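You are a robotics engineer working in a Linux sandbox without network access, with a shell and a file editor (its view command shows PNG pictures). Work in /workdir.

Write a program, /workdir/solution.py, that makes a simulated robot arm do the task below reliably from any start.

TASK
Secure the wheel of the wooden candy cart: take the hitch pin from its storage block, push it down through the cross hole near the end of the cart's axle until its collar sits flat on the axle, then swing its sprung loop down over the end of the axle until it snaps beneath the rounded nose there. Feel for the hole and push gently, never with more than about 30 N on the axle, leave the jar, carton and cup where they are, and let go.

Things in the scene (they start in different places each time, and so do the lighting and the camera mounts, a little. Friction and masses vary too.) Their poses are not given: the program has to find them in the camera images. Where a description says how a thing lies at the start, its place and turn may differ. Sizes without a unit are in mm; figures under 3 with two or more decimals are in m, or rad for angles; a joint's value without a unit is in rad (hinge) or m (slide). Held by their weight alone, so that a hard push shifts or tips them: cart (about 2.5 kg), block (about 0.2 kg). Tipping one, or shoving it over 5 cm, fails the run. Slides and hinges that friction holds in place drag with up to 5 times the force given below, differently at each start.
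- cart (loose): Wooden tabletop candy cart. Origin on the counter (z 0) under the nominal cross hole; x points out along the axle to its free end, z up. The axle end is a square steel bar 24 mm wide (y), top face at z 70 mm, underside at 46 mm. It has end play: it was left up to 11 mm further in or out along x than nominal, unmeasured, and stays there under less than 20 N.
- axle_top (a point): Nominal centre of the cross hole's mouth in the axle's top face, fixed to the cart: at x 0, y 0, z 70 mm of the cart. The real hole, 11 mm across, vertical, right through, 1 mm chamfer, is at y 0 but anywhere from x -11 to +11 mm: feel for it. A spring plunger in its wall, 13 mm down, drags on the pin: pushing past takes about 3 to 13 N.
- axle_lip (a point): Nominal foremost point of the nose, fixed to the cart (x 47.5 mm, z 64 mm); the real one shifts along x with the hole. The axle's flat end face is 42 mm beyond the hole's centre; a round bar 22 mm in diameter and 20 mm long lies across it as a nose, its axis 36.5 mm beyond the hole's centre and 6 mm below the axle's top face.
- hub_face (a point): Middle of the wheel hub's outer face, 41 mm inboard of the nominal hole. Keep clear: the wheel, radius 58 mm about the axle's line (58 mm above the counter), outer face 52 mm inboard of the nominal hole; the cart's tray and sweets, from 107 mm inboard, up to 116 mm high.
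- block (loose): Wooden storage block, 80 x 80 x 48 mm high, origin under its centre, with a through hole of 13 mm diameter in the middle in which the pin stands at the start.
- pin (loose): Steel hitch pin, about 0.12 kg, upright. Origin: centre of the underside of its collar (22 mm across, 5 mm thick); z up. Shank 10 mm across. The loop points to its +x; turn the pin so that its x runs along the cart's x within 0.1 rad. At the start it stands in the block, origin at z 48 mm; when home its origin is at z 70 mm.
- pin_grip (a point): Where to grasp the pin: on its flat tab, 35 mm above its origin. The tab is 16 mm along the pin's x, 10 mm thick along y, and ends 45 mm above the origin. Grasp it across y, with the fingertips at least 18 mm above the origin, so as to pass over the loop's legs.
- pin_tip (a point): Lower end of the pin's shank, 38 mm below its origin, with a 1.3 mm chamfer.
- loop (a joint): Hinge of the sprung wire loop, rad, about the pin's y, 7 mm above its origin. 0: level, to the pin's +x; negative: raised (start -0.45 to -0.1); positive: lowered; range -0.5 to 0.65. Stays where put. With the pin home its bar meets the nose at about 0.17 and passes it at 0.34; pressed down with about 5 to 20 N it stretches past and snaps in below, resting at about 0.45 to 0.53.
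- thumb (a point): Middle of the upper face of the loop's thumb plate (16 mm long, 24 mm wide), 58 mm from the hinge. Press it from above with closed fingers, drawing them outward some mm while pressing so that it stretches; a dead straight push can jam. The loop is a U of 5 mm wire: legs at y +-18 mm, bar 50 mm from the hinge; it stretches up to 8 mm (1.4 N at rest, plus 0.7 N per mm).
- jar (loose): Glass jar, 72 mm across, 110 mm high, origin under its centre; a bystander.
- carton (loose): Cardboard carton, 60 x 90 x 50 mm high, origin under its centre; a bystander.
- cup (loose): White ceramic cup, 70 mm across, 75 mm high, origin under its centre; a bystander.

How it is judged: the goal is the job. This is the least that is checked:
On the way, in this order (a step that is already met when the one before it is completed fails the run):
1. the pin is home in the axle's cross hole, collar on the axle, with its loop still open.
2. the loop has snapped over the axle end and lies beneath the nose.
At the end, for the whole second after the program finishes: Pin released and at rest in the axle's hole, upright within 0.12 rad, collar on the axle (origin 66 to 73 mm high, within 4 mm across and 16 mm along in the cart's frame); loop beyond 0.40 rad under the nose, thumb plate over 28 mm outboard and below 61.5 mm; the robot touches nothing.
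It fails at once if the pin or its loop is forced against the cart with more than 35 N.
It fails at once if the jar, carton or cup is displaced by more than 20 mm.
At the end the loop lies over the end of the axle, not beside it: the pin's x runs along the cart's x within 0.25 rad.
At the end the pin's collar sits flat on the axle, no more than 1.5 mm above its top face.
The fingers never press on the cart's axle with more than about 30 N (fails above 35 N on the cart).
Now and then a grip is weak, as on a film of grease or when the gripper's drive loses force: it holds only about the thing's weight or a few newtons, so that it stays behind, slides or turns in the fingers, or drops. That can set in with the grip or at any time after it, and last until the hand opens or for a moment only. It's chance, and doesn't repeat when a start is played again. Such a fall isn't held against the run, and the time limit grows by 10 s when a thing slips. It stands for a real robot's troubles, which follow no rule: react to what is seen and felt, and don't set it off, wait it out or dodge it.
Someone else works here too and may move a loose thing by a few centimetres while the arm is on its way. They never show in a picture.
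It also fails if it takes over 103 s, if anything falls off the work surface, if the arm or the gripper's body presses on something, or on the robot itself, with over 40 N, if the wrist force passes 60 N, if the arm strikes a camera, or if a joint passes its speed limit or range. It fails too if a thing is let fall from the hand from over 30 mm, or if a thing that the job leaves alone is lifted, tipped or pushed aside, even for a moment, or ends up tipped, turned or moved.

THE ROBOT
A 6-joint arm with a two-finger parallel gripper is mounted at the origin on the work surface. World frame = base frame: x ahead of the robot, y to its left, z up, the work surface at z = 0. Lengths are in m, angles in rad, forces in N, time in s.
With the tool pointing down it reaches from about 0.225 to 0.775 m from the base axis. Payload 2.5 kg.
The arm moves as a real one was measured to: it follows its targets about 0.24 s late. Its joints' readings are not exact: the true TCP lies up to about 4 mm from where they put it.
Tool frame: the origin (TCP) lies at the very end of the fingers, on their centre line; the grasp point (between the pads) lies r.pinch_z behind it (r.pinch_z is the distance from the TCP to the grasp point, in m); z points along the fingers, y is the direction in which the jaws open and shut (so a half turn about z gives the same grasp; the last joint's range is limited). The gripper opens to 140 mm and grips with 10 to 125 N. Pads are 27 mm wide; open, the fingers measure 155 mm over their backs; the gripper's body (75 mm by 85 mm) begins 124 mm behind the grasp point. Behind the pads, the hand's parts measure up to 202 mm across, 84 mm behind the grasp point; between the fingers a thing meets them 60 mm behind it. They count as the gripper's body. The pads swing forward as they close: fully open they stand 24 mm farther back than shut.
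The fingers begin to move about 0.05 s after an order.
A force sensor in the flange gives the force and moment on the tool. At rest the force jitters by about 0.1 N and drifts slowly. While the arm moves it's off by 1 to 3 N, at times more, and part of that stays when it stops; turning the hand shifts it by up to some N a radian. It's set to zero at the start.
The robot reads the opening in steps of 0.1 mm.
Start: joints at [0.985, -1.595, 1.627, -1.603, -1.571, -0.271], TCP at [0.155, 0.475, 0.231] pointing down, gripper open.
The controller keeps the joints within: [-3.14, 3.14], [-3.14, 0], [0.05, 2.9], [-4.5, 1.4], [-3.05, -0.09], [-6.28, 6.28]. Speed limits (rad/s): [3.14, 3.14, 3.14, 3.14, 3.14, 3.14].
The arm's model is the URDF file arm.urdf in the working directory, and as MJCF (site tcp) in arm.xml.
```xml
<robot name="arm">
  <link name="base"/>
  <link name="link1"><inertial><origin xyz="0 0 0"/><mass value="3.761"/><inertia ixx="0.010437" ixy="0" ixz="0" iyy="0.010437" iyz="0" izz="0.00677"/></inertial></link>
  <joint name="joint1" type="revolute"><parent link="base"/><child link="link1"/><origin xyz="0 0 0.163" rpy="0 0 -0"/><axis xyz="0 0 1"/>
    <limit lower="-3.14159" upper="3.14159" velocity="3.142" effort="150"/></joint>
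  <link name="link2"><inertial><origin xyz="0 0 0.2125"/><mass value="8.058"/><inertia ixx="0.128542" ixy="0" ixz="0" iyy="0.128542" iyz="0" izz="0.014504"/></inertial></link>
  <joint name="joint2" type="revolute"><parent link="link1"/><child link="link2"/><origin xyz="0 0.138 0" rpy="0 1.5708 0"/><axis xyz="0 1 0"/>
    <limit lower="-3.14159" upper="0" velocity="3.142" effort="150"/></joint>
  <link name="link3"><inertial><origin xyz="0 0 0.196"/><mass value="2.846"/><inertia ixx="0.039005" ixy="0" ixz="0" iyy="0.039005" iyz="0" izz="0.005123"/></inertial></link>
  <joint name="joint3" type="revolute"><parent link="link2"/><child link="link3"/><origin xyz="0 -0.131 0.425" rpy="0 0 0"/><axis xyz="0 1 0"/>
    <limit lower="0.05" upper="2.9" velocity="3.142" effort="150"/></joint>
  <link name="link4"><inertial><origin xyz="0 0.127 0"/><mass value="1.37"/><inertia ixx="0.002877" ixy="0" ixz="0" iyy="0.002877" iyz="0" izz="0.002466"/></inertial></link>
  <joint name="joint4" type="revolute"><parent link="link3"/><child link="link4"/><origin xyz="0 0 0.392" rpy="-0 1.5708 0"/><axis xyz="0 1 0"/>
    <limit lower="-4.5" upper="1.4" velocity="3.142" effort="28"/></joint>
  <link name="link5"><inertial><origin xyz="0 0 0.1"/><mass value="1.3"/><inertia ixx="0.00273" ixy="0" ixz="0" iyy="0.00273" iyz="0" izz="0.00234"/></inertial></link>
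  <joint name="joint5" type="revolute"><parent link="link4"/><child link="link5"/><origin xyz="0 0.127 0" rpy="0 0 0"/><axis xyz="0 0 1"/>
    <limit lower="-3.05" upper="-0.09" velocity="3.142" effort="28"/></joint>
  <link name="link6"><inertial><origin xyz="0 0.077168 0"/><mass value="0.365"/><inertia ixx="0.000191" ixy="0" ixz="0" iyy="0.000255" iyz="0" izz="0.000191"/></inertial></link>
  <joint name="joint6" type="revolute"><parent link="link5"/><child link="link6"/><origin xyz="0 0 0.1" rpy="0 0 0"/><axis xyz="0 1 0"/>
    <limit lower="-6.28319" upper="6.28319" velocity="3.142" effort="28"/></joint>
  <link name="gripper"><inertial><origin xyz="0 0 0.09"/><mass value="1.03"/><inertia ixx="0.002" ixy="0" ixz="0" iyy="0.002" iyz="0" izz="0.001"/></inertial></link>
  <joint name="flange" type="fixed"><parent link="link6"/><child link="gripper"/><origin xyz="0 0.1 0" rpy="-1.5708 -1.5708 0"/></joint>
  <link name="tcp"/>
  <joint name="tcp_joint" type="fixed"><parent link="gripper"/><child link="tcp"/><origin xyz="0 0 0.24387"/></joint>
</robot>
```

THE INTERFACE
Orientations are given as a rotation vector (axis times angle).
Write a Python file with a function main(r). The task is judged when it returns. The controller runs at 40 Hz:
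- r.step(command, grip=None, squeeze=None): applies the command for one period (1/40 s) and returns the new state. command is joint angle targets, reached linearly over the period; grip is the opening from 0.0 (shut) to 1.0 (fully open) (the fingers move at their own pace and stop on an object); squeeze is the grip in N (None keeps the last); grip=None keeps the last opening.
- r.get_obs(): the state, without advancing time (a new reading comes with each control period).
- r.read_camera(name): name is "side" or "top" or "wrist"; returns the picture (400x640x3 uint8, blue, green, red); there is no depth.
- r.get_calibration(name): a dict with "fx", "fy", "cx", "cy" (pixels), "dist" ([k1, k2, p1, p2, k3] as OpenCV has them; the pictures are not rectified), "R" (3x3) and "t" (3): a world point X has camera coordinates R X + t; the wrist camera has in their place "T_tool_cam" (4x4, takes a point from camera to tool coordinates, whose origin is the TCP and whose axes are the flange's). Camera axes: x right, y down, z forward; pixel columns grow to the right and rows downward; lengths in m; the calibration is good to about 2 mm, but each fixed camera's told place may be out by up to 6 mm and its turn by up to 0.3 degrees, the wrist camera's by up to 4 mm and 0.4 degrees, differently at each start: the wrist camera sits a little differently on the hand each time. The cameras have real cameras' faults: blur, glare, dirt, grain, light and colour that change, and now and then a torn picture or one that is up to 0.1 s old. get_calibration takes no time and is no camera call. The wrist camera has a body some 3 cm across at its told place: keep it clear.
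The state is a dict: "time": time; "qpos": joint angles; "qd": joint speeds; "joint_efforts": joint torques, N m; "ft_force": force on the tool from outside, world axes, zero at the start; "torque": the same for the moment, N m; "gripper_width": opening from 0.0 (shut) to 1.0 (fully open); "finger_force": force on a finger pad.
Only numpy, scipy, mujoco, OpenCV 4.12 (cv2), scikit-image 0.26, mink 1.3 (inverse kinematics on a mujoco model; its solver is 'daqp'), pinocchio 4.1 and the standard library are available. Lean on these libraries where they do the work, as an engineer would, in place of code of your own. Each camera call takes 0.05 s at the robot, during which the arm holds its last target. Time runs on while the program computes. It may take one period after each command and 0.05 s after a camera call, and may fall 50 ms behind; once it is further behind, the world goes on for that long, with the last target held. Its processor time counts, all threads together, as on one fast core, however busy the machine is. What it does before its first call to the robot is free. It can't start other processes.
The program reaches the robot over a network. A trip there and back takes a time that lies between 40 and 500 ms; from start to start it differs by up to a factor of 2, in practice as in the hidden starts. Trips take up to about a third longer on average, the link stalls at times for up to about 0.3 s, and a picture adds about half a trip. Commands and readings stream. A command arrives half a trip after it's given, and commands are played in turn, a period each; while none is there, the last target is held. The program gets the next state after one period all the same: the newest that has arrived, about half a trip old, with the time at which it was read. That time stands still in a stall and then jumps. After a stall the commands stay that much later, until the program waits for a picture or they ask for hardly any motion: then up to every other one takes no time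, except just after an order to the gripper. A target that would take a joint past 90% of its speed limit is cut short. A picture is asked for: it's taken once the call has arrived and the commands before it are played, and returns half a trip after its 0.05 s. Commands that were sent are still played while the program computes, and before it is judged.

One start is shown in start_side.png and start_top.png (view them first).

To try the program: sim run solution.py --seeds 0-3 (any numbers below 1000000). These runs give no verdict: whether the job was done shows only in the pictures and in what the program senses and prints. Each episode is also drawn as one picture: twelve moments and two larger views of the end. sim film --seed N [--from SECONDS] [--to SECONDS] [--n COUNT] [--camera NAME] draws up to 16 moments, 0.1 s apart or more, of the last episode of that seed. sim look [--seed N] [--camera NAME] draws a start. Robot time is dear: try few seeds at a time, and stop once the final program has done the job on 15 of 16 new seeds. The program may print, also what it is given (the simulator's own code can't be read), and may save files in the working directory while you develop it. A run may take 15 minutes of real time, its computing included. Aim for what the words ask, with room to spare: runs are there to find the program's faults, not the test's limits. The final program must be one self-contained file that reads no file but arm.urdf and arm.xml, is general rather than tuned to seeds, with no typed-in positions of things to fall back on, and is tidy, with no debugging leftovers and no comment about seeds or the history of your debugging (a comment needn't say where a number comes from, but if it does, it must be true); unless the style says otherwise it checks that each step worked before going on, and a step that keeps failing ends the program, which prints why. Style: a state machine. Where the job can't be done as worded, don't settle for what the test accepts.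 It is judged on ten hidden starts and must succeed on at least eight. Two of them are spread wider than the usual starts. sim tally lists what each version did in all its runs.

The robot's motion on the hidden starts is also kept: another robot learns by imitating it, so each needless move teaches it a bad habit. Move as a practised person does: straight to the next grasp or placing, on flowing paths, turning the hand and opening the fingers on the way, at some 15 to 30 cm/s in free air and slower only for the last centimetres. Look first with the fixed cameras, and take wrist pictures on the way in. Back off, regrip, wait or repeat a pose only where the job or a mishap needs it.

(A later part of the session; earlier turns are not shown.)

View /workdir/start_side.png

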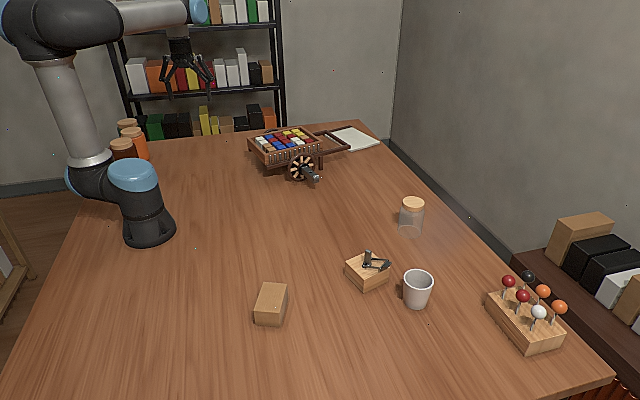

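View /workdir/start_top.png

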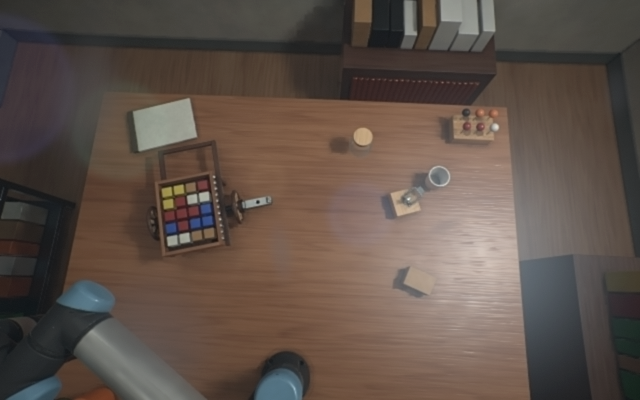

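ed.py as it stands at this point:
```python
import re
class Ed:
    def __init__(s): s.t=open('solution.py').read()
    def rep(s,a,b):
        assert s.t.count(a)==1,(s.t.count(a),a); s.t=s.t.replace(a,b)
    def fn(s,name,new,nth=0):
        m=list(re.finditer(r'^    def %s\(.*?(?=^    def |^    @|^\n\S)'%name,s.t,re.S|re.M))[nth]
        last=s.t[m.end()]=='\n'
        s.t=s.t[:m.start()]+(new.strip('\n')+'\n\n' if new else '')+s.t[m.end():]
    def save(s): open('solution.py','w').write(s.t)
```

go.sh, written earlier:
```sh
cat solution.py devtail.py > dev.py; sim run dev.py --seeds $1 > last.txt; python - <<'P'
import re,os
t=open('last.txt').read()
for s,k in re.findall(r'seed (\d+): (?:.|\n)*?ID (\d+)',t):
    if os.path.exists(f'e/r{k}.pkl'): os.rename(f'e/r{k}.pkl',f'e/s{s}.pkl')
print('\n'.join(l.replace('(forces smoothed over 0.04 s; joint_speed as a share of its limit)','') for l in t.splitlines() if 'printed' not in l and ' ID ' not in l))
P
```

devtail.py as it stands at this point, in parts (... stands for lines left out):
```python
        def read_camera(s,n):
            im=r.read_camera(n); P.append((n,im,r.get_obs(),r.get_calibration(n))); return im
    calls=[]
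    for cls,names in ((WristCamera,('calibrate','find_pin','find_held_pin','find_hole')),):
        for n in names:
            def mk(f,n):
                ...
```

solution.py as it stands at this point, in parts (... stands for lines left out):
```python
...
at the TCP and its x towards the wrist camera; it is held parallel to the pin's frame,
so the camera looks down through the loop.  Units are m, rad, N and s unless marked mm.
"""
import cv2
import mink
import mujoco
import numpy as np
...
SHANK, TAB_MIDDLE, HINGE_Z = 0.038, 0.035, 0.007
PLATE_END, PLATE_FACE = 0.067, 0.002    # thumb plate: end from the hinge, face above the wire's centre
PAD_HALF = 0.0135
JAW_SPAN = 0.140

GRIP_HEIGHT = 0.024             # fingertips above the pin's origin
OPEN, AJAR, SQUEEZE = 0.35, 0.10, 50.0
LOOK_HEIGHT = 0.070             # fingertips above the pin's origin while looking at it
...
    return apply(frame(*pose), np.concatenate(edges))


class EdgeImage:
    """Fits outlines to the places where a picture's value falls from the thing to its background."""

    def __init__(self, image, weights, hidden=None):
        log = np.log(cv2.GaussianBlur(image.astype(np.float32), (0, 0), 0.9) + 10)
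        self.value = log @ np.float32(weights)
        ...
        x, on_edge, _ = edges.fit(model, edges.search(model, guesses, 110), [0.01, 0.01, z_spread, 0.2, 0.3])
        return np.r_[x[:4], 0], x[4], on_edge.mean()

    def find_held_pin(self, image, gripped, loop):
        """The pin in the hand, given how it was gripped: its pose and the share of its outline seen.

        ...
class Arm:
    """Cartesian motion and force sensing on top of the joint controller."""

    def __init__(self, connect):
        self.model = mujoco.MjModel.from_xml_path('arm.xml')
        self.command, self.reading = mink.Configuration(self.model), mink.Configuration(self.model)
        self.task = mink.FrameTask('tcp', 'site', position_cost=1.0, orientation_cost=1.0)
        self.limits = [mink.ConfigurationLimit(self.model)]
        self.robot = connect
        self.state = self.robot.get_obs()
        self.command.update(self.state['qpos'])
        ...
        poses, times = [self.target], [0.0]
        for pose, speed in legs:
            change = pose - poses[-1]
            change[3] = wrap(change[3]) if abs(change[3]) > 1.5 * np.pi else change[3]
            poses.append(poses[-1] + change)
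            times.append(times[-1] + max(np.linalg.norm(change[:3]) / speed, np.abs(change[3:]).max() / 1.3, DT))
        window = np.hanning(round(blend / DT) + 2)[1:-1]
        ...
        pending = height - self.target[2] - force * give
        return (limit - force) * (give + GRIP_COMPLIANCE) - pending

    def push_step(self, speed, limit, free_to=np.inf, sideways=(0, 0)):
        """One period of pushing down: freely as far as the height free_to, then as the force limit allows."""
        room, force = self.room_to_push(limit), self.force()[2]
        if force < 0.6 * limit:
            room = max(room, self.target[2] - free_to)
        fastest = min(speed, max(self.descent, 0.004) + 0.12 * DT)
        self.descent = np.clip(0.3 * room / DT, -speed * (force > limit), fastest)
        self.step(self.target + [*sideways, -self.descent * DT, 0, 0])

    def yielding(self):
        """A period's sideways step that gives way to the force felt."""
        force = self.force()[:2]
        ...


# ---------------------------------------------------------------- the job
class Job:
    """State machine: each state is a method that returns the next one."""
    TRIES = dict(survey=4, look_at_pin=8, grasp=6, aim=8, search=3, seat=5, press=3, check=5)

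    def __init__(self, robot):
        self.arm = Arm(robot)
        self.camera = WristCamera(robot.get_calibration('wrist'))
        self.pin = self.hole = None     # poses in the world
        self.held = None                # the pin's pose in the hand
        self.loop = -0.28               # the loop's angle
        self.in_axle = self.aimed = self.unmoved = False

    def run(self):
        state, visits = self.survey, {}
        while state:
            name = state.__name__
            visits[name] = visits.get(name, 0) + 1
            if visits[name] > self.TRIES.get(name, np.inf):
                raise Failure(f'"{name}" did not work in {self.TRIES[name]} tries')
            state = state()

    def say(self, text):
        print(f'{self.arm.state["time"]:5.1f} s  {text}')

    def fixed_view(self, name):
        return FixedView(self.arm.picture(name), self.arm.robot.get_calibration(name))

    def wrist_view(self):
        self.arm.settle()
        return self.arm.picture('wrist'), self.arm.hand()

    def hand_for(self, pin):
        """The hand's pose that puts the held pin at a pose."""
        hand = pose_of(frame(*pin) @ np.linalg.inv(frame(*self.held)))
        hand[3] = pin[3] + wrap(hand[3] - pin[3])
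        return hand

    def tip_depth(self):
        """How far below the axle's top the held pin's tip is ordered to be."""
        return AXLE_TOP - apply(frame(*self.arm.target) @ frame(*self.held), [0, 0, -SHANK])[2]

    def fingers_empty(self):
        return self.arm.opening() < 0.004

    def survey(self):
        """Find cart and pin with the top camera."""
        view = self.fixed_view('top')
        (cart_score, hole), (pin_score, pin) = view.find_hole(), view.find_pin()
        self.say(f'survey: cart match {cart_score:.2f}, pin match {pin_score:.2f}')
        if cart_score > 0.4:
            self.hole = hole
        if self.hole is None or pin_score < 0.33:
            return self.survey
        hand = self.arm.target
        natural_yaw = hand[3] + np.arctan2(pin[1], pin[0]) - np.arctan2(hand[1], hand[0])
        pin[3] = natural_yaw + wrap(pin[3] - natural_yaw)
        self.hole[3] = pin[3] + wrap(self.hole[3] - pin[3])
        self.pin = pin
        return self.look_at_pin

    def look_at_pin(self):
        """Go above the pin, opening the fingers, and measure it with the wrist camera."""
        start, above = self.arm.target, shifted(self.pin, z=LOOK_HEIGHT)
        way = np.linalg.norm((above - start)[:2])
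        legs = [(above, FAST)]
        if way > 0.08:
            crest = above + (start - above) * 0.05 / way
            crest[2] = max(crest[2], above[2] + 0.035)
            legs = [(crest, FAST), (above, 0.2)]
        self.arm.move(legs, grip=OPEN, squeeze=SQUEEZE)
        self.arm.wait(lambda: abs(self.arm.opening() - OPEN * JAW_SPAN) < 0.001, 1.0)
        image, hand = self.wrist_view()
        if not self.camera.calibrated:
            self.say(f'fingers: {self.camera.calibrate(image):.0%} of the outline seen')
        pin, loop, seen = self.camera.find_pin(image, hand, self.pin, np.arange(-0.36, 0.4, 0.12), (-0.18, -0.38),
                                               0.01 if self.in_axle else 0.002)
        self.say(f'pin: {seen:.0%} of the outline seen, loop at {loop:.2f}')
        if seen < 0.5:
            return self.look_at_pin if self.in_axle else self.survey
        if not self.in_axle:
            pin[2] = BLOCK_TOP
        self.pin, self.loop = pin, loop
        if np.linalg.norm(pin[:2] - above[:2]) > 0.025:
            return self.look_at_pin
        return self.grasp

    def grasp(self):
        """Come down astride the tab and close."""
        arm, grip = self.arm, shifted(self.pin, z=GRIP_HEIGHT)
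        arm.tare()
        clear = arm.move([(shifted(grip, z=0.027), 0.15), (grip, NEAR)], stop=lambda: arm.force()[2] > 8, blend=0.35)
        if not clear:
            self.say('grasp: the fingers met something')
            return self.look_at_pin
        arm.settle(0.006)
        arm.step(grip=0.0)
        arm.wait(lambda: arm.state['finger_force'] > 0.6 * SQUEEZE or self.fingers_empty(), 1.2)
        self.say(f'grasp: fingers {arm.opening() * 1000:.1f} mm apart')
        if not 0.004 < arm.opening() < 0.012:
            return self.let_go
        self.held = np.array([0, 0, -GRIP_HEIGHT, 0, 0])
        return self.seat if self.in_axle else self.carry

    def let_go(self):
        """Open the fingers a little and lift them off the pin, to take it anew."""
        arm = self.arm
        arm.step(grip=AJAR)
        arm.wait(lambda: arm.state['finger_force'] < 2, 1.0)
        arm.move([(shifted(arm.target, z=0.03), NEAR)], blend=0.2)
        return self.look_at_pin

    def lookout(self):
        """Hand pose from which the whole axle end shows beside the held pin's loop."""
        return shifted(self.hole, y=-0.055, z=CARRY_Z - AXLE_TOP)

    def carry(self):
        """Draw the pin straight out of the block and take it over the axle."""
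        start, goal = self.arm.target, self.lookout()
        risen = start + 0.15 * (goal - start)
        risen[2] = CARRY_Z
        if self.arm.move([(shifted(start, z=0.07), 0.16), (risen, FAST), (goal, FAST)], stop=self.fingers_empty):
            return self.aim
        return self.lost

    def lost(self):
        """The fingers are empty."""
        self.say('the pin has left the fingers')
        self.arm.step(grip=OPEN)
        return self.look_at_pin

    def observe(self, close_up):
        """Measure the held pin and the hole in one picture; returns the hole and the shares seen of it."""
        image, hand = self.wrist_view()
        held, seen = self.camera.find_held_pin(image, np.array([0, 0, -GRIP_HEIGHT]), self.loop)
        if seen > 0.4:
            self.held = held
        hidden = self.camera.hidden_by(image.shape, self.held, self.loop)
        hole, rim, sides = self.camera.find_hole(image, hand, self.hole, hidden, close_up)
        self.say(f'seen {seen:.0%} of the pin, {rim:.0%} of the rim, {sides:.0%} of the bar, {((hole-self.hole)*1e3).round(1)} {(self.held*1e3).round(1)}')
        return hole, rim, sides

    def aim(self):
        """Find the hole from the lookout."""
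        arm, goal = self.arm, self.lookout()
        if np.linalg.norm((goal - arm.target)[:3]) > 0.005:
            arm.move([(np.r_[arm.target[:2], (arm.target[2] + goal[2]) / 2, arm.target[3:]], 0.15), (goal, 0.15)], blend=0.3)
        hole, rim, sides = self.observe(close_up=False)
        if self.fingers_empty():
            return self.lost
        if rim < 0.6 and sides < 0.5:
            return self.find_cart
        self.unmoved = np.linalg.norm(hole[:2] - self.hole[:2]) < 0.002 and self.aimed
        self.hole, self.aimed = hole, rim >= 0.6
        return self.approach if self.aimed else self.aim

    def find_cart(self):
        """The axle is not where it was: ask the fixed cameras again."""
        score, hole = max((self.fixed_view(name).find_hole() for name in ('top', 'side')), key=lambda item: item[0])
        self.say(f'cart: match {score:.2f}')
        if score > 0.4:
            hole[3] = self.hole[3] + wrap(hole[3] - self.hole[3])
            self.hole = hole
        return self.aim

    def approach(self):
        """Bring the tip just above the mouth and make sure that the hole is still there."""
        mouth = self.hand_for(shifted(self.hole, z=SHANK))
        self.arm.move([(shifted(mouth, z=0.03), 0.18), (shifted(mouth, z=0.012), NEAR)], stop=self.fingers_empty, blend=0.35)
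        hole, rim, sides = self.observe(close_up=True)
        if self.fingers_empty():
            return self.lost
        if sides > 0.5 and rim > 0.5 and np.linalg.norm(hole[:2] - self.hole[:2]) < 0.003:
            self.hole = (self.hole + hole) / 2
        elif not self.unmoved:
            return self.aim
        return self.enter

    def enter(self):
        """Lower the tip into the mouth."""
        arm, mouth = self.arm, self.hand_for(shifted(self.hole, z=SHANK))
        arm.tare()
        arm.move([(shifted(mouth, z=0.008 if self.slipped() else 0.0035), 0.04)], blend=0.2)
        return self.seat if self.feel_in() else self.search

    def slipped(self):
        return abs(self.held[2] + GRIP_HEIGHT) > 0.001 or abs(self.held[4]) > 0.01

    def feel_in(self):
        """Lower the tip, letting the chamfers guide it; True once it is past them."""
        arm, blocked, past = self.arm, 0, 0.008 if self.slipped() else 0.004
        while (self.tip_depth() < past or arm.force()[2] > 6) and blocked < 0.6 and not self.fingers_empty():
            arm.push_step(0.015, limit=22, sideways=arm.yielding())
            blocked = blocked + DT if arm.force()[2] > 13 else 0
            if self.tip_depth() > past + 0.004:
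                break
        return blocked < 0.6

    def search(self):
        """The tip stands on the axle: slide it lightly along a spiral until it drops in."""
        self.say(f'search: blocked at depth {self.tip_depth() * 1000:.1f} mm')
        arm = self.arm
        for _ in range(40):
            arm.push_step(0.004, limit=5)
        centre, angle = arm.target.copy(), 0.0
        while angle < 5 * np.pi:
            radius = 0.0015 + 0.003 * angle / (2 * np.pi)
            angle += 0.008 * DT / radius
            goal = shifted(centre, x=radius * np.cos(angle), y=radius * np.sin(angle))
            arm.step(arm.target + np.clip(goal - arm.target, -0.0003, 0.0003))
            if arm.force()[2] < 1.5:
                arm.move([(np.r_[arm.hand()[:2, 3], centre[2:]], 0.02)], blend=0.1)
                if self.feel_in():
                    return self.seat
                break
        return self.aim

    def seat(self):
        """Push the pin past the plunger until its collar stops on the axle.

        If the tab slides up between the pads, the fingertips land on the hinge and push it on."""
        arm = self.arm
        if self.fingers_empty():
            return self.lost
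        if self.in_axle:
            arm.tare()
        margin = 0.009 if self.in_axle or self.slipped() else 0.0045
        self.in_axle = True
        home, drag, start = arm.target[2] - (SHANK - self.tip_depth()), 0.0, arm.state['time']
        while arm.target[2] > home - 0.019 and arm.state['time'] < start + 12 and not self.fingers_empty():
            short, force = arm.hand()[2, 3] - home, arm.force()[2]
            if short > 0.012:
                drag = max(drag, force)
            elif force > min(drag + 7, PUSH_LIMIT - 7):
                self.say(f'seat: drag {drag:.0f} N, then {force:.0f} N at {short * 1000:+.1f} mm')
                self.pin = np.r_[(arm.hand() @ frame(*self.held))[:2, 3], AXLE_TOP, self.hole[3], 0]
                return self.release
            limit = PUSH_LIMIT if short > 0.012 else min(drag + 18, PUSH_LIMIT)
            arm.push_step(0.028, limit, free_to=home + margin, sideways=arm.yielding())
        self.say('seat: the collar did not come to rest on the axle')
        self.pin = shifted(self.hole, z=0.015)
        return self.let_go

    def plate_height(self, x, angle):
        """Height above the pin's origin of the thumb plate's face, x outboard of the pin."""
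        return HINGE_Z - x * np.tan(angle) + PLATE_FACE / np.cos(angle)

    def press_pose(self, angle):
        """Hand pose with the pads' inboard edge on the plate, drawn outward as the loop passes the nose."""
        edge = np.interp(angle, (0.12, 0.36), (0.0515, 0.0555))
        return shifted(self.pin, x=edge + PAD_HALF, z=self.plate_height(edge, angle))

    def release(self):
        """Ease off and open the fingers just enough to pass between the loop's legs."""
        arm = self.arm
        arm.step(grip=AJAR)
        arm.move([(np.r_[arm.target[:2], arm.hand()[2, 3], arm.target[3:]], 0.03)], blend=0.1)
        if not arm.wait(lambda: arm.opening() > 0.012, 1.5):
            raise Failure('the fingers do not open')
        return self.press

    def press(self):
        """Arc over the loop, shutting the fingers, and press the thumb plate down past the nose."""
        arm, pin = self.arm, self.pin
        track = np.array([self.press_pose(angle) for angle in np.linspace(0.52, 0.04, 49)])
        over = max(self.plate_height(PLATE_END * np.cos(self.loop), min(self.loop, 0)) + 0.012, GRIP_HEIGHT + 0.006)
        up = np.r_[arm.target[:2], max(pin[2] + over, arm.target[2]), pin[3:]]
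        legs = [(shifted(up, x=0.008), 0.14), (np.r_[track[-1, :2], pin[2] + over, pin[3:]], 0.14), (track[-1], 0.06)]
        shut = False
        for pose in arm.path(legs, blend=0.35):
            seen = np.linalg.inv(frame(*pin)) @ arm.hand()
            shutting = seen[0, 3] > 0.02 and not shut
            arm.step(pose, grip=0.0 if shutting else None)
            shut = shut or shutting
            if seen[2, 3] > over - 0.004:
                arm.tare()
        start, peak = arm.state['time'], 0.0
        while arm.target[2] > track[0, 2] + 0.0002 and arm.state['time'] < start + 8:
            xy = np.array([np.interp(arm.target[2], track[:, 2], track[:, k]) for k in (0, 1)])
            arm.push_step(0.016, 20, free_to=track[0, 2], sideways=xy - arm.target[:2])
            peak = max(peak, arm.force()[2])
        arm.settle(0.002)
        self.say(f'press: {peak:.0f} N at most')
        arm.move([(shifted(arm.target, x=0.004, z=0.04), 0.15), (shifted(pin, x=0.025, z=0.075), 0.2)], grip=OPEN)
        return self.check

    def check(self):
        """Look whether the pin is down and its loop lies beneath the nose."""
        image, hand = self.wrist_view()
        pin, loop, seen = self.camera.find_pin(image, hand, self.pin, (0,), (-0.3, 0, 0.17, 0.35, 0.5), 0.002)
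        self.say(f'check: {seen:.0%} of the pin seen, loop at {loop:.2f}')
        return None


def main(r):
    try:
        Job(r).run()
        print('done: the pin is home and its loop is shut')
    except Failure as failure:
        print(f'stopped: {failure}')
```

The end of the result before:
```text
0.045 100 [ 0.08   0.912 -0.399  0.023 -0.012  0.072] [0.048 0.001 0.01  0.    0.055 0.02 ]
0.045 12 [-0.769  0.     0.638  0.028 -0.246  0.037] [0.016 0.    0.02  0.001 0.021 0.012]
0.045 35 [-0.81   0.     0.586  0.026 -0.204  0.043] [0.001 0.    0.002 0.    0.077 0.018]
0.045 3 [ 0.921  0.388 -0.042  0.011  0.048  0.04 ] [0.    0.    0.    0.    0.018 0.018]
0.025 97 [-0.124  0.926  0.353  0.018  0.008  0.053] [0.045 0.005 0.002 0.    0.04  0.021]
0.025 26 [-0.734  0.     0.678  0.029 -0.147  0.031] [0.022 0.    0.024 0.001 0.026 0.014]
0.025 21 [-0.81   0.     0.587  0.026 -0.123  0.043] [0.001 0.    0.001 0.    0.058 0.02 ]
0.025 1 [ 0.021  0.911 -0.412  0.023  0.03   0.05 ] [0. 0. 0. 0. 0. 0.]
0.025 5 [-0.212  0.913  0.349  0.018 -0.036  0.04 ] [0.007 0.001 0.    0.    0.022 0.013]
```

```bash
cd /workdir; cp solution.py v1.py; python - <<'E'
from ed import *
e=Ed()
# ---- vision
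e.rep('''class EdgeImage:''','''def rod(a, b, radius):
    """Corners (m) of a round bar along a coordinate axis, from a to b (mm)."""
    across = np.eye(3)[np.equal(a, b)]
    ring = [radius * (np.cos(t) * across[0] + np.sin(t) * across[1]) for t in np.arange(12) * np.pi / 6]
    return np.concatenate([np.add(a, ring), np.add(b, ring)]) / 1000


def box(*ranges):
    return np.array(list(itertools.product(*ranges))) / 1000


# The pin as convex solids, for seeing it from any side.
PIN_SOLIDS = [rod((0, 0, -38), (0, 0, 0), 5), rod((0, 0, 0), (0, 0, 5), 11),
              rod((0, -21, 7), (0, 21, 7), 3), box((-8, 8), (-5, 5), (5, 45))]
LOOP_SOLIDS = [rod((0, -18, 0), (50, -18, 0), 2.5), rod((0, 18, 0), (50, 18, 0), 2.5),
               rod((50, -20, 0), (50, 20, 0), 2.5), box((51, 67), (-12, 12), (-1.5, 1.5))]
# Ways in which a fallen pin comes to rest, as the upward direction in its own frame:
# on its side with the tab down or up, on tip and thumb plate, and on its back.
RESTS = [(0.08, 0.91, -0.4), (0.08, -0.91, -0.4), (-0.12, 0.93, 0.35), (-0.12, -0.93, 0.35),
         (-0.78, 0, 0.62), (0.92, 0.39, -0.04), (0.92, -0.39, -0.04)]


def pin_solids(loop):
    return PIN_SOLIDS + [apply(loop_frame(loop), solid) for solid in LOOP_SOLIDS]


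def lying_frame(rest, x):
    """Frame of a pin on the counter; x is its place, its tip's heading, two small tilts, and the loop's angle."""
    up = np.array(rest) / np.linalg.norm(rest)
    ahead = up * up[2] - [0, 0, 1]
    ahead /= np.linalg.norm(ahead)
    T = np.eye(4)
    T[:3, :3] = Rotation.from_euler('ZYX', x[2:5]).as_matrix() @ [ahead, np.cross(up, ahead), up]
    T[:3, 3] = *x[:2], -(np.concatenate(pin_solids(x[5])) @ T[2, :3]).min()
    return T


class EdgeImage:''')
e.rep("import cv2\n","import functools\nimport itertools\n\nimport cv2\n")
e.fn('search','''
    @functools.cached_property
    def slope(self):
        """Edge directions at half size, with strong edges counting no more than clear ones."""
        soft = cv2.pyrDown(self.value)
        slope = np.array([cv2.Sobel(soft, cv2.CV_32F, *order, scale=-1 / 8) for order in ((1, 0), (0, 1))])
        size = np.hypot(*slope)
        slope *= self.visible[::2, ::2] / (size + 2 * np.median(size) + 0.004)
        return np.pad(slope, ((0, 0), (self.BORDER,) * 2, (self.BORDER,) * 2))

    def slide(self, pieces, reach):
        """Slide an outline by up to reach pixels: its best score, and where its middle is then."""
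        n = reach // 2
        score = np.zeros((2 * n + 1, 2 * n + 1), np.float32)
        corners = (pieces.mean(1) / 2).round().astype(int) + self.BORDER - n
        corners = corners.clip(0, np.array(self.slope.shape[:0:-1]) - 2 * n - 1)
        for (u, v), (nu, nv) in zip(corners, self.normals(pieces).astype(np.float32)):
            window = self.slope[:, v:v + 2 * n + 1, u:u + 2 * n + 1]
            score += nu * window[0] + nv * window[1]
        _, best, _, place = cv2.minMaxLoc(score)
        return best, pieces.mean((0, 1)) + 2.0 * (np.array(place) - n)

    def search(self, model, guesses, reach):
        """The guess that slides into the best place, with its first two parameters set to put it there."""
        (_, middle), guess = max(((self.slide(model(g), reach), g) for g in guesses), key=lambda item: item[0][0])
        xy = least_squares(lambda p: model(np.r_[p, guess[2:]]).mean((0, 1)) - middle, guess[:2], method='lm').x
        return np.r_[xy, guess[2:]]
''')
e.rep('''to its background."""
''','''to its background."""
    BORDER = 100
''')
e.fn('find_held_pin','''
    def find_held_pin(self, image, loop):
        """The gripped pin's pose in the hand, and the share of its outline seen.

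        It is taken to sit as it was gripped unless a slid or turned pin fits clearly better."""
        def pose(x):
            pivot = frame(z=TAB_MIDDLE)
            return pose_of(frame(x[0], x[1], -GRIP_HEIGHT - x[4], x[2]) @ pivot @ frame(pitch=x[5]) @ np.linalg.inv(pivot))

        def model(x):
            return self.project(pin_edges(pose(x), x[3], tab=False), self.mount)

        edges, gripped = EdgeImage(image, self.STEEL), np.array([0, 0, 0, loop, 0, 0])
        x, on_edge, _ = edges.fit(model, gripped, [0.0005, 0.0005, 0.01, 0.01, 1e-5, 1e-4])
        if on_edge.mean() < 0.65:
            guesses = [gripped + [0, 0, 0, 0, drop, tilt] for drop in (0, 0.006, 0.012, 0.018)
                       for tilt in np.arange(-0.2, 0.8, 0.1)]
            slipped, slipped_on_edge, _ = edges.fit(model, edges.search(model, guesses, 4),
                                                    [0.001, 0.001, 0.02, 0.02, 0.008, 0.2], gripped)
            if slipped_on_edge.mean() > on_edge.mean() + 0.2:
                x, on_edge = slipped, slipped_on_edge
        return pose(x), on_edge.mean()

    def lying_model(self, rest, guess, camera):
        """Outline model of a fallen pin, made of the edges that bound its silhouette at the guess."""
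        T = lying_frame(rest, guess)
        mask, segments = np.zeros((400, 640), np.uint8), []
        for solid, placed in zip(PIN_SOLIDS + LOOP_SOLIDS, pin_solids(guess[5])):
            pixels = np.float32(self.project(apply(T, placed), camera))
            hull = cv2.convexHull(pixels, clockwise=True, returnPoints=False).ravel()
            cv2.fillConvexPoly(mask, pixels[hull].round().astype(np.int32), 1)
            segments.append(np.stack([solid[hull], solid[np.roll(hull, -1)]], 1) * 1000)
        body, loop = (outline(part[np.linalg.norm(part[:, 0] - part[:, 1], axis=1) > 3], 5) for part in
                      (np.concatenate(segments[:len(PIN_SOLIDS)]), np.concatenate(segments[len(PIN_SOLIDS):])))

        def model(x):
            return self.project(apply(lying_frame(rest, x), np.concatenate([body, apply(loop_frame(x[5]), loop)])), camera)

        pieces = model(guess)
        u, v = (pieces.mean(1) + 2 * EdgeImage.normals(pieces)).round().astype(int).clip(0, [639, 399]).T
        bounding = mask[v, u] == 0
        return lambda x: model(x)[bounding]

    def find_fallen_pin(self, image, hand, near, loop, reach):
        """A pin lying on the counter near a place: its frame, loop angle, and the share of its outline seen."""
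        edges, camera = EdgeImage(image, self.STEEL), hand @ self.mount

        def best_guess(rest, place, reach):
            guesses = [np.array([*place[:2], heading, 0, 0, loop]) for heading in np.arange(-np.pi, np.pi, 0.18)]
            models = [self.lying_model(rest, guess, camera) for guess in guesses]
            k = np.argmax([edges.slide(model(guess), reach)[0] for model, guess in zip(models, guesses)])
            return edges.search(models[k], [guesses[k]], reach)

        found = []
        for rest in RESTS:
            x = prior = best_guess(rest, near, reach)
            for _ in range(2):
                model = self.lying_model(rest, x, camera)
                x, on_edge, _ = edges.fit(model, x, [0.01, 0.01, 0.2, 0.03, 0.03, 0.12], prior)
            found.append((lying_frame(rest, x), x[5], on_edge.mean()))
        print([round(f[2],2) for f in found])
        return max(found, key=lambda item: item[2])
''')
# ---- arm
e.rep('''            change[3] = wrap(change[3]) if abs(change[3]) > 1.5 * np.pi else change[3]
''','''            bearing = np.arctan2(pose[1], pose[0])
            swing = bearing - np.arctan2(poses[-1][1], poses[-1][0])
            change[3] = swing + wrap(change[3] - swing)         # the least turn of the last joint
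            last_joint = bearing - poses[-1][3] - change[3]
            if abs(last_joint) > 5.4:
                change[3] += 2 * np.pi * np.sign(last_joint)
''')
e.rep("def __init__(self, connect)","def __init__(self, robot)"); e.rep("self.robot = connect","self.robot = robot")
e.fn('push_step','''
    def push_step(self, speed, limit, free_to=np.inf, sideways=(0, 0)):
        """One period of pushing down: freely as far as the height free_to, then as the force limit allows."""
        room, loaded = self.room_to_push(limit), self.force()[2] > 0.6 * limit
        if not loaded:
            room = max(room, self.target[2] - free_to, 0)
        fastest = min(speed, max(self.descent, 0.004) + 0.12 * DT)
        self.descent = np.clip(0.3 * room / DT, -0.15, fastest)
        self.step(self.target + [*sideways, -self.descent * DT, 0, 0])
''')
a=e.t.index("class Job:"); b=e.t.index("def main(r):")
e.t=e.t[:a]+'''class Job:
    """State machine: each state is a method that returns the next one.

    survey > look_at_pin > grasp > carry > aim > approach > enter > seat > release > press > check

    The other states deal with mishaps: a moved cart (find_cart), a missed hole (search), a weak
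    grip (regrip, lost), and a fallen pin, which is stood in its block again (hunt, pick_up, put_back)."""
    TRIES = dict(survey=4, look_at_pin=9, grasp=6, aim=8, search=4, seat=5, hunt=5, pick_up=3, press=3, check=5)

    def __init__(self, robot):
        self.arm = Arm(robot)
        self.camera = WristCamera(robot.get_calibration('wrist'))
        self.pin = None                 # the upright pin's pose, or where a fallen one is to be sought
        self.fallen = None              # a fallen pin's frame
        self.loop = -0.28               # the loop's angle
        self.held = None                # the pin's pose in the hand
        self.hole = self.block_hole = None      # poses of the two holes' mouths
        self.in_axle = False            # the pin stands in the axle
        self.putting_back = False       # the pin is on its way into the block, not the axle
        self.hole_measured = self.hole_confirmed = False

    def run(self):
        state, visits = self.survey, {}
        while state:
            name = state.__name__
            visits[name] = visits.get(name, 0) + 1
            if visits[name] > self.TRIES.get(name, np.inf):
                raise Failure(f'"{name}" did not work in {self.TRIES[name]} tries')
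            state = state()

    # ------------------------------------------------------------ helpers
    def say(self, text):
        print(f'{self.arm.state["time"]:5.1f} s  {text}')

    def fixed_view(self, name):
        return FixedView(self.arm.picture(name), self.arm.robot.get_calibration(name))

    def wrist_view(self):
        self.arm.settle()
        return self.arm.picture('wrist'), self.arm.hand()

    def fingers_empty(self):
        return self.arm.opening() < 0.004

    def grip_weak(self):
        return self.arm.state['finger_force'] < 0.88 * SQUEEZE

    def slipped(self):
        """Whether the pin sits in the hand otherwise than after a plain grasp."""
        return abs(self.held[2] + GRIP_HEIGHT) > 0.002 or abs(self.held[4]) > 0.02

    def close_fingers(self):
        arm = self.arm
        arm.step(grip=0.0)
        arm.wait(lambda: arm.state['finger_force'] > 0.9 * SQUEEZE or self.fingers_empty(), 1.0)
        self.say(f'fingers closed to {arm.opening() * 1000:.1f} mm')

    def mouth(self):
        return self.block_hole if self.putting_back else self.hole

    def hand_at_mouth(self):
        """The hand's pose that holds the pin upright with its tip in the mouth of the hole."""
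        return pose_of(frame(*shifted(self.mouth(), z=SHANK)) @ np.linalg.inv(frame(*self.held)))

    def tip_depth(self, hand):
        return self.mouth()[2] - apply(hand @ frame(*self.held), [0, 0, -SHANK])[2]

    def lookout(self):
        """Hand pose from which the whole axle end shows beside the held pin's loop."""
        return shifted(self.hole, y=-0.055, z=CARRY_Z - AXLE_TOP)

    def observe(self, close_up):
        """Measure the held pin and the hole in one picture; returns the hole and the shares seen of it."""
        image, hand = self.wrist_view()
        held, seen = self.camera.find_held_pin(image, self.loop)
        if seen > 0.4:
            self.held = held
        hidden = self.camera.hidden_by(image.shape, self.held, self.loop)
        hole, rim, sides = self.camera.find_hole(image, hand, self.hole, hidden, close_up)
        self.say(f'seen: {seen:.0%} of the pin{" (slipped)" * bool(self.slipped())}, {rim:.0%} of the rim, {sides:.0%} of the bar')
        return hole, rim, sides

    def feel_in(self):
        """Lower the tip, letting the chamfers guide it; True once it is past them and unloaded."""
        arm, past, loaded = self.arm, 0.007 if self.slipped() else 0.004, 0.0
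        limit = 14 if self.putting_back else 22
        while loaded < 1.2 and not self.fingers_empty():
            force = arm.force()[2]
            if force < 3.5 and self.tip_depth(frame(*arm.target)) > past:
                return True
            loaded += DT * (force >= 3.5)
            arm.push_step(0.015, limit, sideways=arm.yielding())
        return False

    def plate_height(self, x, angle):
        """Height above the pin's origin of the thumb plate's face, x outboard of the pin."""
        return HINGE_Z - x * np.tan(angle) + PLATE_FACE / np.cos(angle)

    def press_pose(self, angle):
        """Hand pose with the pads' inboard edge on the plate, drawn outward as the loop passes the nose."""
        edge = np.interp(angle, (0.12, 0.36), (0.0515, 0.0555))
        return shifted(self.pin, x=edge + PAD_HALF, z=self.plate_height(edge, angle))

    # ------------------------------------------------------------ the usual course
    def survey(self):
        """Find cart and pin with the top camera."""
        view = self.fixed_view('top')
        (cart_score, hole), (pin_score, pin) = view.find_hole(), view.find_pin()
        self.say(f'survey: cart match {cart_score:.2f}, pin match {pin_score:.2f}')
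        if cart_score > 0.4 and not self.hole_measured:
            self.hole = hole
        if self.hole is None or pin_score < 0.38:
            return self.survey
        self.pin, self.in_axle = pin, False
        return self.look_at_pin

    def look_at_pin(self):
        """Go above the standing pin, opening the fingers, and measure it with the wrist camera."""
        arm, above = self.arm, shifted(self.pin, z=LOOK_HEIGHT)
        legs, back = [(above, FAST)], arm.target[:2] - above[:2]
        if np.linalg.norm(back) > 0.08:
            crest = above + [*(0.05 * back / np.linalg.norm(back)), 0.04, 0, 0]
            legs = [(crest, FAST), (above, 0.2)]
        arm.move(legs, grip=OPEN, squeeze=SQUEEZE)
        arm.wait(lambda: abs(arm.opening() - OPEN * JAW_SPAN) < 0.001, 1.0)
        for _ in range(2):
            image, hand = self.wrist_view()
            if not self.camera.calibrated:
                self.say(f'seen: {self.camera.calibrate(image):.0%} of the fingers')
            pin, loop, seen = self.camera.find_pin(image, hand, self.pin, np.arange(-0.48, 0.5, 0.12), (-0.18, -0.38),
                                                   0.012 if self.in_axle else 0.002)
            self.say(f'seen: {seen:.0%} of the pin, loop at {loop:.2f}')
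            if seen > 0.5:
                break
        else:
            return self.survey if self.held is None else self.hunt
        if not self.in_axle:
            pin[2] = BLOCK_TOP
            self.block_hole = pin.copy()
        self.pin, self.loop = pin, loop
        return self.look_at_pin if np.linalg.norm(pin[:2] - above[:2]) > 0.025 else self.grasp

    def grasp(self):
        """Come down astride the tab and close."""
        arm, grip = self.arm, shifted(self.pin, z=GRIP_HEIGHT)
        legs = [(shifted(grip, z=0.027), 0.15)] if arm.target[2] > grip[2] + 0.03 else []
        arm.tare()
        if not arm.move(legs + [(grip, NEAR)], stop=lambda: arm.force()[2] > 8, blend=0.35):
            self.say('the fingers met something')
            return self.look_at_pin
        arm.settle(0.006)
        self.close_fingers()
        if not 0.004 < arm.opening() < 0.012:
            return self.look_at_pin
        self.held = np.array([0, 0, -GRIP_HEIGHT, 0, 0])
        if self.in_axle:
            arm.move([(np.r_[arm.target[:3], self.hole[3:]], NEAR)], blend=0.3)
            arm.tare()
            return self.seat
        return self.carry

    def carry(self):
        """Draw the pin straight out of the block and take it to the axle."""
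        arm, start, goal = self.arm, self.arm.target, self.lookout()
        risen = np.r_[start[:2] + 0.15 * (goal - start)[:2], CARRY_Z, start[3] + 0.15 * wrap(goal[3] - start[3]), 0]

        def failing():
            return self.fingers_empty() or (self.grip_weak() and arm.target[2] < start[2] + 0.022)

        if arm.move([(shifted(start, z=0.07), 0.16), (risen, FAST), (goal, FAST)], stop=failing):
            return self.aim
        return self.lost if self.fingers_empty() else self.regrip

    def aim(self):
        """Find the hole from the lookout."""
        arm, goal = self.arm, self.lookout()
        if np.linalg.norm((goal - arm.target)[:3]) > 0.005:
            risen = np.r_[arm.target[:2], (arm.target[2] + goal[2]) / 2, arm.target[3:]]
            arm.move([(risen, 0.15), (goal, 0.15)], stop=self.fingers_empty, blend=0.3)
        hole, rim, sides = self.observe(close_up=False)
        if self.fingers_empty():
            return self.lost
        if rim < 0.6 and sides < 0.5:
            return self.find_cart
        self.hole_confirmed = self.hole_measured and np.linalg.norm(hole[:2] - self.hole[:2]) < 0.002
        self.hole, self.hole_measured = hole, rim >= 0.6
        return self.approach if self.hole_measured else self.aim

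    def approach(self):
        """Bring the tip just above the mouth and make sure that the hole is still there."""
        mouth = self.hand_at_mouth()
        if not self.arm.move([(shifted(mouth, z=0.03), 0.18), (shifted(mouth, z=0.012), NEAR)],
                             stop=self.fingers_empty, blend=0.35):
            return self.lost
        hole, rim, sides = self.observe(close_up=True)
        if self.fingers_empty():
            return self.lost
        if sides > 0.5 and rim > 0.5 and np.linalg.norm(hole[:2] - self.hole[:2]) < 0.003:
            self.hole = (self.hole + hole) / 2
        elif not self.hole_confirmed:
            return self.aim
        return self.enter

    def enter(self):
        """Lower the tip into the mouth."""
        self.arm.tare()
        self.arm.move([(shifted(self.hand_at_mouth(), z=0.007 if self.slipped() else 0.0035), 0.04)], blend=0.2)
        return self.seat if self.feel_in() else self.search

    def seat(self):
        """Push the pin on, past the plunger, until its collar stops.

        If the tab slides up between the pads, the fingertips land on the hinge and push it on."""
        arm = self.arm
        margin = 0.009 if self.in_axle or self.slipped() else 0.0045
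        home = arm.target[2] - SHANK + self.tip_depth(frame(*arm.target))
        drag, stuck, start = 0.0, 0.0, arm.state['time']
        while arm.target[2] > home - 0.025 and stuck < 1.0 and arm.state['time'] < start + 20:
            if self.fingers_empty():
                return self.lost
            short, force = arm.hand()[2, 3] - home, arm.force()[2]
            if short > 0.012:
                drag, stuck = max(drag, force), stuck + DT * (force > PUSH_LIMIT - 5)
            elif force > min(drag + 7, PUSH_LIMIT - 7):
                self.say(f'seated: drag {drag:.0f} N, then {force:.0f} N at {short * 1000:+.1f} mm')
                self.pin[:3] = *(arm.hand() @ frame(*self.held))[:2, 3], self.mouth()[2]
                return self.withdraw if self.putting_back else self.release
            arm.push_step(0.028, PUSH_LIMIT if short > 0.012 else min(drag + 18, PUSH_LIMIT),
                          free_to=np.inf if self.grip_weak() else home + margin, sideways=arm.yielding())
        self.say('the collar did not come to rest')
        return self.back_out

    def release(self):
        """Ease off and open the fingers just enough to pass between the loop's legs."""
        arm = self.arm
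        self.pin[3], self.in_axle = self.hole[3], True
        arm.step(grip=AJAR)
        arm.move([(np.r_[arm.target[:2], arm.hand()[2, 3], arm.target[3:]], 0.03)], blend=0.1)
        if not arm.wait(lambda: arm.opening() > 0.012, 1.5):
            raise Failure('the fingers do not open')
        return self.press

    def press(self):
        """Arc over the loop, shutting the fingers, and press the thumb plate down past the nose."""
        arm, pin = self.arm, self.pin
        track = np.array([self.press_pose(angle) for angle in np.linspace(0.52, 0.04, 49)])
        over = max(self.plate_height(PLATE_END * np.cos(self.loop), min(self.loop, 0)) + 0.012, GRIP_HEIGHT + 0.006)
        up = np.r_[arm.target[:2], max(pin[2] + over, arm.target[2]), pin[3:]]
        legs = [(shifted(up, x=0.008), 0.14), (np.r_[track[-1, :2], pin[2] + over, pin[3:]], 0.14), (track[-1], 0.06)]
        shut = False
        for pose in arm.path(legs, blend=0.35):
            x, _, z = apply(np.linalg.inv(frame(*pin)), arm.hand()[:3, 3])
            shutting = x > 0.02 and not shut            # only once the lagging arm is clear of the tab
            arm.step(pose, grip=0.0 if shutting else None)
            shut = shut or shutting
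            if z > over - 0.004:
                arm.tare()
        start, peak = arm.state['time'], 0.0
        while arm.target[2] > track[0, 2] + 0.0002 and arm.state['time'] < start + 8:
            xy = np.array([np.interp(arm.target[2], track[:, 2], track[:, k]) for k in (0, 1)])
            arm.push_step(0.016, 20, free_to=track[0, 2], sideways=xy - arm.target[:2])
            peak = max(peak, arm.force()[2])
        arm.settle()
        self.say(f'pressed with up to {peak:.0f} N')
        arm.move([(shifted(arm.target, x=0.004, z=0.04), 0.15), (shifted(pin, x=0.025, z=0.075), 0.2)], grip=OPEN)
        return self.check

    def check(self):
        """Look whether the pin is in its place with its loop beneath the nose."""
        image, hand = self.wrist_view()
        pin, loop, seen = self.camera.find_pin(image, hand, self.pin, (0,), (-0.3, 0, 0.17, 0.35, 0.5), 0.002)
        self.say(f'seen: {seen:.0%} of the pin, loop at {loop:.2f}')
        if seen < 0.4 or np.linalg.norm(pin[:2] - self.pin[:2]) > 0.01:
            return self.check
        if loop > 0.33:
            return None
        self.pin[:2], self.loop = pin[:2], loop
        return self.press

    # ------------------------------------------------------------ mishaps
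    def find_cart(self):
        """The axle is not where it was: ask the fixed cameras again."""
        score, hole = max((self.fixed_view(name).find_hole() for name in ('top', 'side')), key=lambda item: item[0])
        self.say(f'cart match {score:.2f}')
        if score > 0.35:
            self.hole, self.hole_measured = hole, False
        return self.aim

    def search(self):
        """The tip stands beside the hole: slide it lightly along a spiral until it drops in."""
        arm = self.arm
        if self.fingers_empty():
            return self.lost
        for _ in range(30):
            arm.push_step(0.004, limit=4.5)
        depth = self.tip_depth(arm.hand())
        self.say(f'the tip is blocked at a depth of {depth * 1000:.1f} mm; searching')
        self.held[:3] += frame(*arm.target)[2, :3] * (depth - 0.0005)       # the touch tells where the tip is
        centre, angle, reach = arm.target.copy(), 0.0, 0.011 if self.putting_back else 0.007
        while (radius := 0.002 + 0.0035 * angle / (2 * np.pi)) < reach and not self.fingers_empty():
            angle += 0.009 * DT / radius
            goal = shifted(centre, x=radius * np.cos(angle), y=radius * np.sin(angle))
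            arm.step(arm.target + np.clip(goal - arm.target, -0.0003, 0.0003))
            if arm.force()[2] < 1.5:
                arm.move([(np.r_[arm.hand()[:2, 3], centre[2:]], 0.02)], blend=0.1)
                return self.seat if self.feel_in() else self.search
        return self.back_out

    def back_out(self):
        """The pin will not go in here: draw it straight up and aim anew."""
        if self.putting_back:
            raise Failure('the fallen pin will not go back into its block')
        arm = self.arm
        self.in_axle = self.hole_measured = False
        if not arm.move([(shifted(arm.target, z=max(self.tip_depth(arm.hand()), 0) + 0.01), 0.06)], stop=self.fingers_empty):
            return self.lost
        return self.aim

    def regrip(self):
        """The grip gave way while the pin was still in its block: open and take it again."""
        self.say('the grip is weak; taking the pin again')
        self.arm.step(grip=AJAR * 1.5)
        return self.grasp

    def lost(self):
        """The fingers are empty: the pin stayed in one of the holes, or it fell."""
        arm, hand = self.arm, self.arm.hand()[:3, 3]
        self.say('the pin has left the fingers')
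        self.putting_back = False
        for hole, stands in ((self.hole, 0.02), (self.block_hole, 0.0)):
            if np.linalg.norm(hand[:2] - hole[:2]) < 0.012 and abs(arm.target[4]) < 0.3:
                self.pin, self.in_axle = shifted(hole, z=stands), hole is self.hole
                arm.move([(np.r_[arm.target[:2], max(arm.target[2], self.pin[2] + 0.05), arm.target[3:]], NEAR)], blend=0.2)
                return self.look_at_pin
        self.pin = np.r_[(hand + arm.target[:3]) / 2, arm.target[3], 0]
        return self.hunt

    def hunt(self):
        """Find the fallen pin on the counter, first from high up and then from close above."""
        arm, place = self.arm, self.pin.copy()
        self.in_axle, place[2] = False, 0
        self.pin[3] += 1.2          # another try looks from another side
        for back, height, opening, reach in ((0.05, 0.26, 1.0, 150), (0.03, 0.15, OPEN, 30)):
            arm.move([(shifted(place, x=-back, z=height), FAST)], grip=opening)
            self.fallen, loop, seen = self.camera.find_fallen_pin(*self.wrist_view(), place, self.loop, reach)
            self.say(f'seen: {seen:.0%} of the fallen pin')
            if seen < 0.5:
                return self.hunt
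            place[:2], self.loop = self.fallen[:2, 3], loop
        return self.pick_up

    def pick_up(self):
        """Grasp the fallen pin's tab with the hand leaning over it, so that leaning the other way stands it up."""
        arm, axis = self.arm, self.fallen[:3, 2]
        heading, slant = np.arctan2(-axis[1], -axis[0]), np.arccos(axis[2])
        lean = max(slant / 2, slant - 0.95)
        tab = apply(self.fallen, [0, 0, TAB_MIDDLE - 0.002])
        grip = pose_of(frame(*tab, heading, -lean) @ frame(z=-0.006))
        rise = max(0, PAD_HALF * np.sin(lean) + 0.004 - grip[2])      # the pads' corners clear the counter
        grip = shifted(grip, x=0.4 * rise, z=rise)
        if not 0.2 < np.linalg.norm(apply(frame(*grip), [0, 0, WRIST])[:2]) < 0.8:
            raise Failure('the fallen pin lies out of reach')
        before = pose_of(frame(*grip) @ frame(z=0.03))
        arm.move([(shifted(before, z=0.09), 0.2), (before, 0.15)], grip=0.2)
        arm.settle()
        arm.tare()
        clear = arm.move([(grip, 0.03)], stop=lambda: np.linalg.norm(arm.force()) > 6, blend=0.2)
        arm.settle()
        if clear:
            self.close_fingers()
        self.pin[:2] = self.fallen[:2, 3]
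        if not clear or not 0.004 < arm.opening() < 0.018:
            arm.move([(before, NEAR), (shifted(before, z=0.1), 0.2)], grip=0.2)
            return self.hunt
        self.held = pose_of(np.linalg.inv(frame(*grip)) @ frame(*self.fallen[:3, 3], heading, -slant))
        return self.put_back

    def put_back(self):
        """Stand the picked-up pin upright over its block, from a side that the arm reaches well."""
        arm, start = self.arm, self.arm.target
        self.putting_back = True
        for turn in sorted(np.arange(-np.pi, np.pi, 0.2), key=abs):
            self.block_hole[3] = start[3] + turn
            mouth = self.hand_at_mouth()
            if 0.36 < np.linalg.norm(apply(frame(*mouth), [0, 0, WRIST])[:2]) < 0.7:
                break
        upright = frame(*mouth) @ np.linalg.inv(frame(*start)) @ self.fallen
        self.pin = np.r_[self.block_hole[:3], np.arctan2(upright[1, 0], upright[0, 0]), 0]
        legs = [(np.r_[start[:2], CARRY_Z, start[3:]], 0.2), (np.r_[mouth[:2], CARRY_Z, mouth[3:]], 0.2),
                (shifted(mouth, z=0.012), NEAR)]
        if not arm.move(legs, stop=self.fingers_empty):
            return self.lost
        arm.settle(0.001)
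        return self.enter

    def withdraw(self):
        """Let the pin stand in its block and draw the hand off it."""
        arm = self.arm
        self.putting_back = False
        arm.step(grip=0.2)
        arm.move([(np.r_[arm.target[:2], arm.hand()[2, 3], arm.target[3:]], 0.03)], blend=0.1)
        arm.wait(lambda: arm.opening() > 0.02, 1.5)
        off = pose_of(frame(*arm.target) @ frame(z=0.03))
        arm.move([(off, NEAR), (np.r_[off[:2], BLOCK_TOP + LOOK_HEIGHT + 0.02, off[3:]], 0.2)])
        return self.look_at_pin


'''+e.t[b:]
e.rep("JAW_SPAN = 0.140\n","JAW_SPAN = 0.140\nWRIST = 0.344                   # from the TCP back to the wrist's middle joint\n")
e.save()
t=open('devtail.py').read().replace("'find_hole')","'find_hole','find_fallen_pin')")
open('devtail.py','w').write(t)
E
cat > extra_drop.py <<'E'

_carry=Job.carry
def carry(self):
    if hasattr(self,'dropped'): return _carry(self)
    self.dropped=True
    st=self.arm.step; t0=self.arm.state['time']; n=[0]; k=int(abs(self.hole[0])*1e5)%22+42
    def step(pose=None,**g):
        n[0]+=1
        if n[0]==k: g['grip']=.13
        if n[0]==k+8: g['grip']=0.
        st(pose,**g)
    self.arm.step=step
    return _carry(self)
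Job.carry=carry
E
bash go.sh 1,4,6 extra_drop.py
```

```text
seed 1: ran (36.81 s, 1.75 s of it while the program computed)
  peaks : {'wrist_N': 42.97, 'joint_speed': 0.52}
      0.1 s  survey: cart match 0.75, pin match 0.68
      4.0 s  seen: 81% of the fingers
      4.0 s  seen: 90% of the pin, loop at -0.13
      5.3 s  fingers closed to 7.3 mm
      6.9 s  the pin has left the fingers
    [np.float64(0.49), np.float64(0.36), np.float64(0.45), np.float64(0.29), np.float64(0.67), np.float64(0.29), np.float64(0.5)]
      8.2 s  seen: 67% of the fallen pin
    [np.float64(0.43), np.float64(0.38), np.float64(0.37), np.float64(0.33), np.float64(0.62), np.float64(0.38), np.float64(0.4)]
     10.6 s  seen: 62% of the fallen pin
     16.6 s  fingers closed to 7.0 mm
     23.6 s  the tip is blocked at a depth of -0.6 mm; searching
     35.4 s  the collar did not come to rest
    stopped: the fallen pin will not go back into its block
seed 4: ran (49.42 s, 1.87 s of it while the program computed)
  peaks : {'wrist_N': 19.99, 'joint_speed': 0.49}
      0.1 s  survey: cart match 0.68, pin match 0.50
      4.5 s  seen: 80% of the fingers
      4.5 s  seen: 91% of the pin, loop at -0.36
      5.8 s  fingers closed to 7.3 mm
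      7.4 s  the pin has left the fingers
    [np.float64(0.53), np.float64(0.4), np.float64(0.49), np.float64(0.43), np.float64(0.54), np.float64(0.38), np.float64(0.43)]
      8.7 s  seen: 54% of the fallen pin
    [np.float64(0.4), np.float64(0.4), np.float64(0.37), np.float64(0.48), np.float64(0.69), np.float64(0.6), np.float64(0.45)]
     11.1 s  seen: 69% of the fallen pin
     17.4 s  fingers closed to 7.0 mm
     24.6 s  the tip is blocked at a depth of 3.7 mm; searching
     28.1 s  seated: drag 1 N, then 8 N at +4.7 mm
     32.4 s  seen: 88% of the pin, loop at -0.29
     33.7 s  fingers closed to 7.3 mm
     36.8 s  seen: 97% of the pin, 100% of the rim, 82% of the bar
     38.3 s  seen: 90% of the pin, 100% of the rim, 100% of the bar
     42.6 s  seated: drag 4 N, then 11 N at +0.4 mm
     46.4 s  pressed with up to 3 N
     48.0 s  seen: 79% of the pin, loop at 0.45
    done: the pin is home and its loop is shut
seed 6: ran (28.33 s, 3.25 s of it while the program computed)
  peaks : {'wrist_N': 6.72, 'joint_speed': 0.45}
      0.2 s  survey: cart match 0.73, pin match 0.57
      4.5 s  seen: 81% of the fingers
      4.5 s  seen: 88% of the pin, loop at -0.27
      5.8 s  fingers closed to 7.3 mm
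      7.7 s  the pin has left the fingers
    [np.float64(0.33), np.float64(0.43), np.float64(0.52), np.float64(0.42), np.float64(0.48), np.float64(0.41), np.float64(0.38)]
      9.0 s  seen: 52% of the fallen pin
    [np.float64(0.42), np.float64(0.41), np.float64(0.37), np.float64(0.43), np.float64(0.48), np.float64(0.43), np.float64(0.63)]
     11.8 s  seen: 63% of the fallen pin
     18.2 s  fingers closed to 2.0 mm
    [np.float64(0.55), np.float64(0.48), np.float64(0.48), np.float64(0.55), np.float64(0.3), np.float64(0.25), np.float64(0.29)]
     23.8 s  seen: 55% of the fallen pin
    [np.float64(0.51), np.float64(0.41), np.float64(0.46), np.float64(0.43), np.float64(0.52), np.float64(0.45), np.float64(0.41)]
     26.3 s  seen: 52% of the fallen pin
    stopped: the fallen pin lies out of reach
seed 1 drawn, picture: /workdir/pics/film_46_1.png
seed 4 drawn, picture: /workdir/pics/film_46_4.png
seed 6 drawn, picture: /workdir/pics/film_46_6.png
3 run
```

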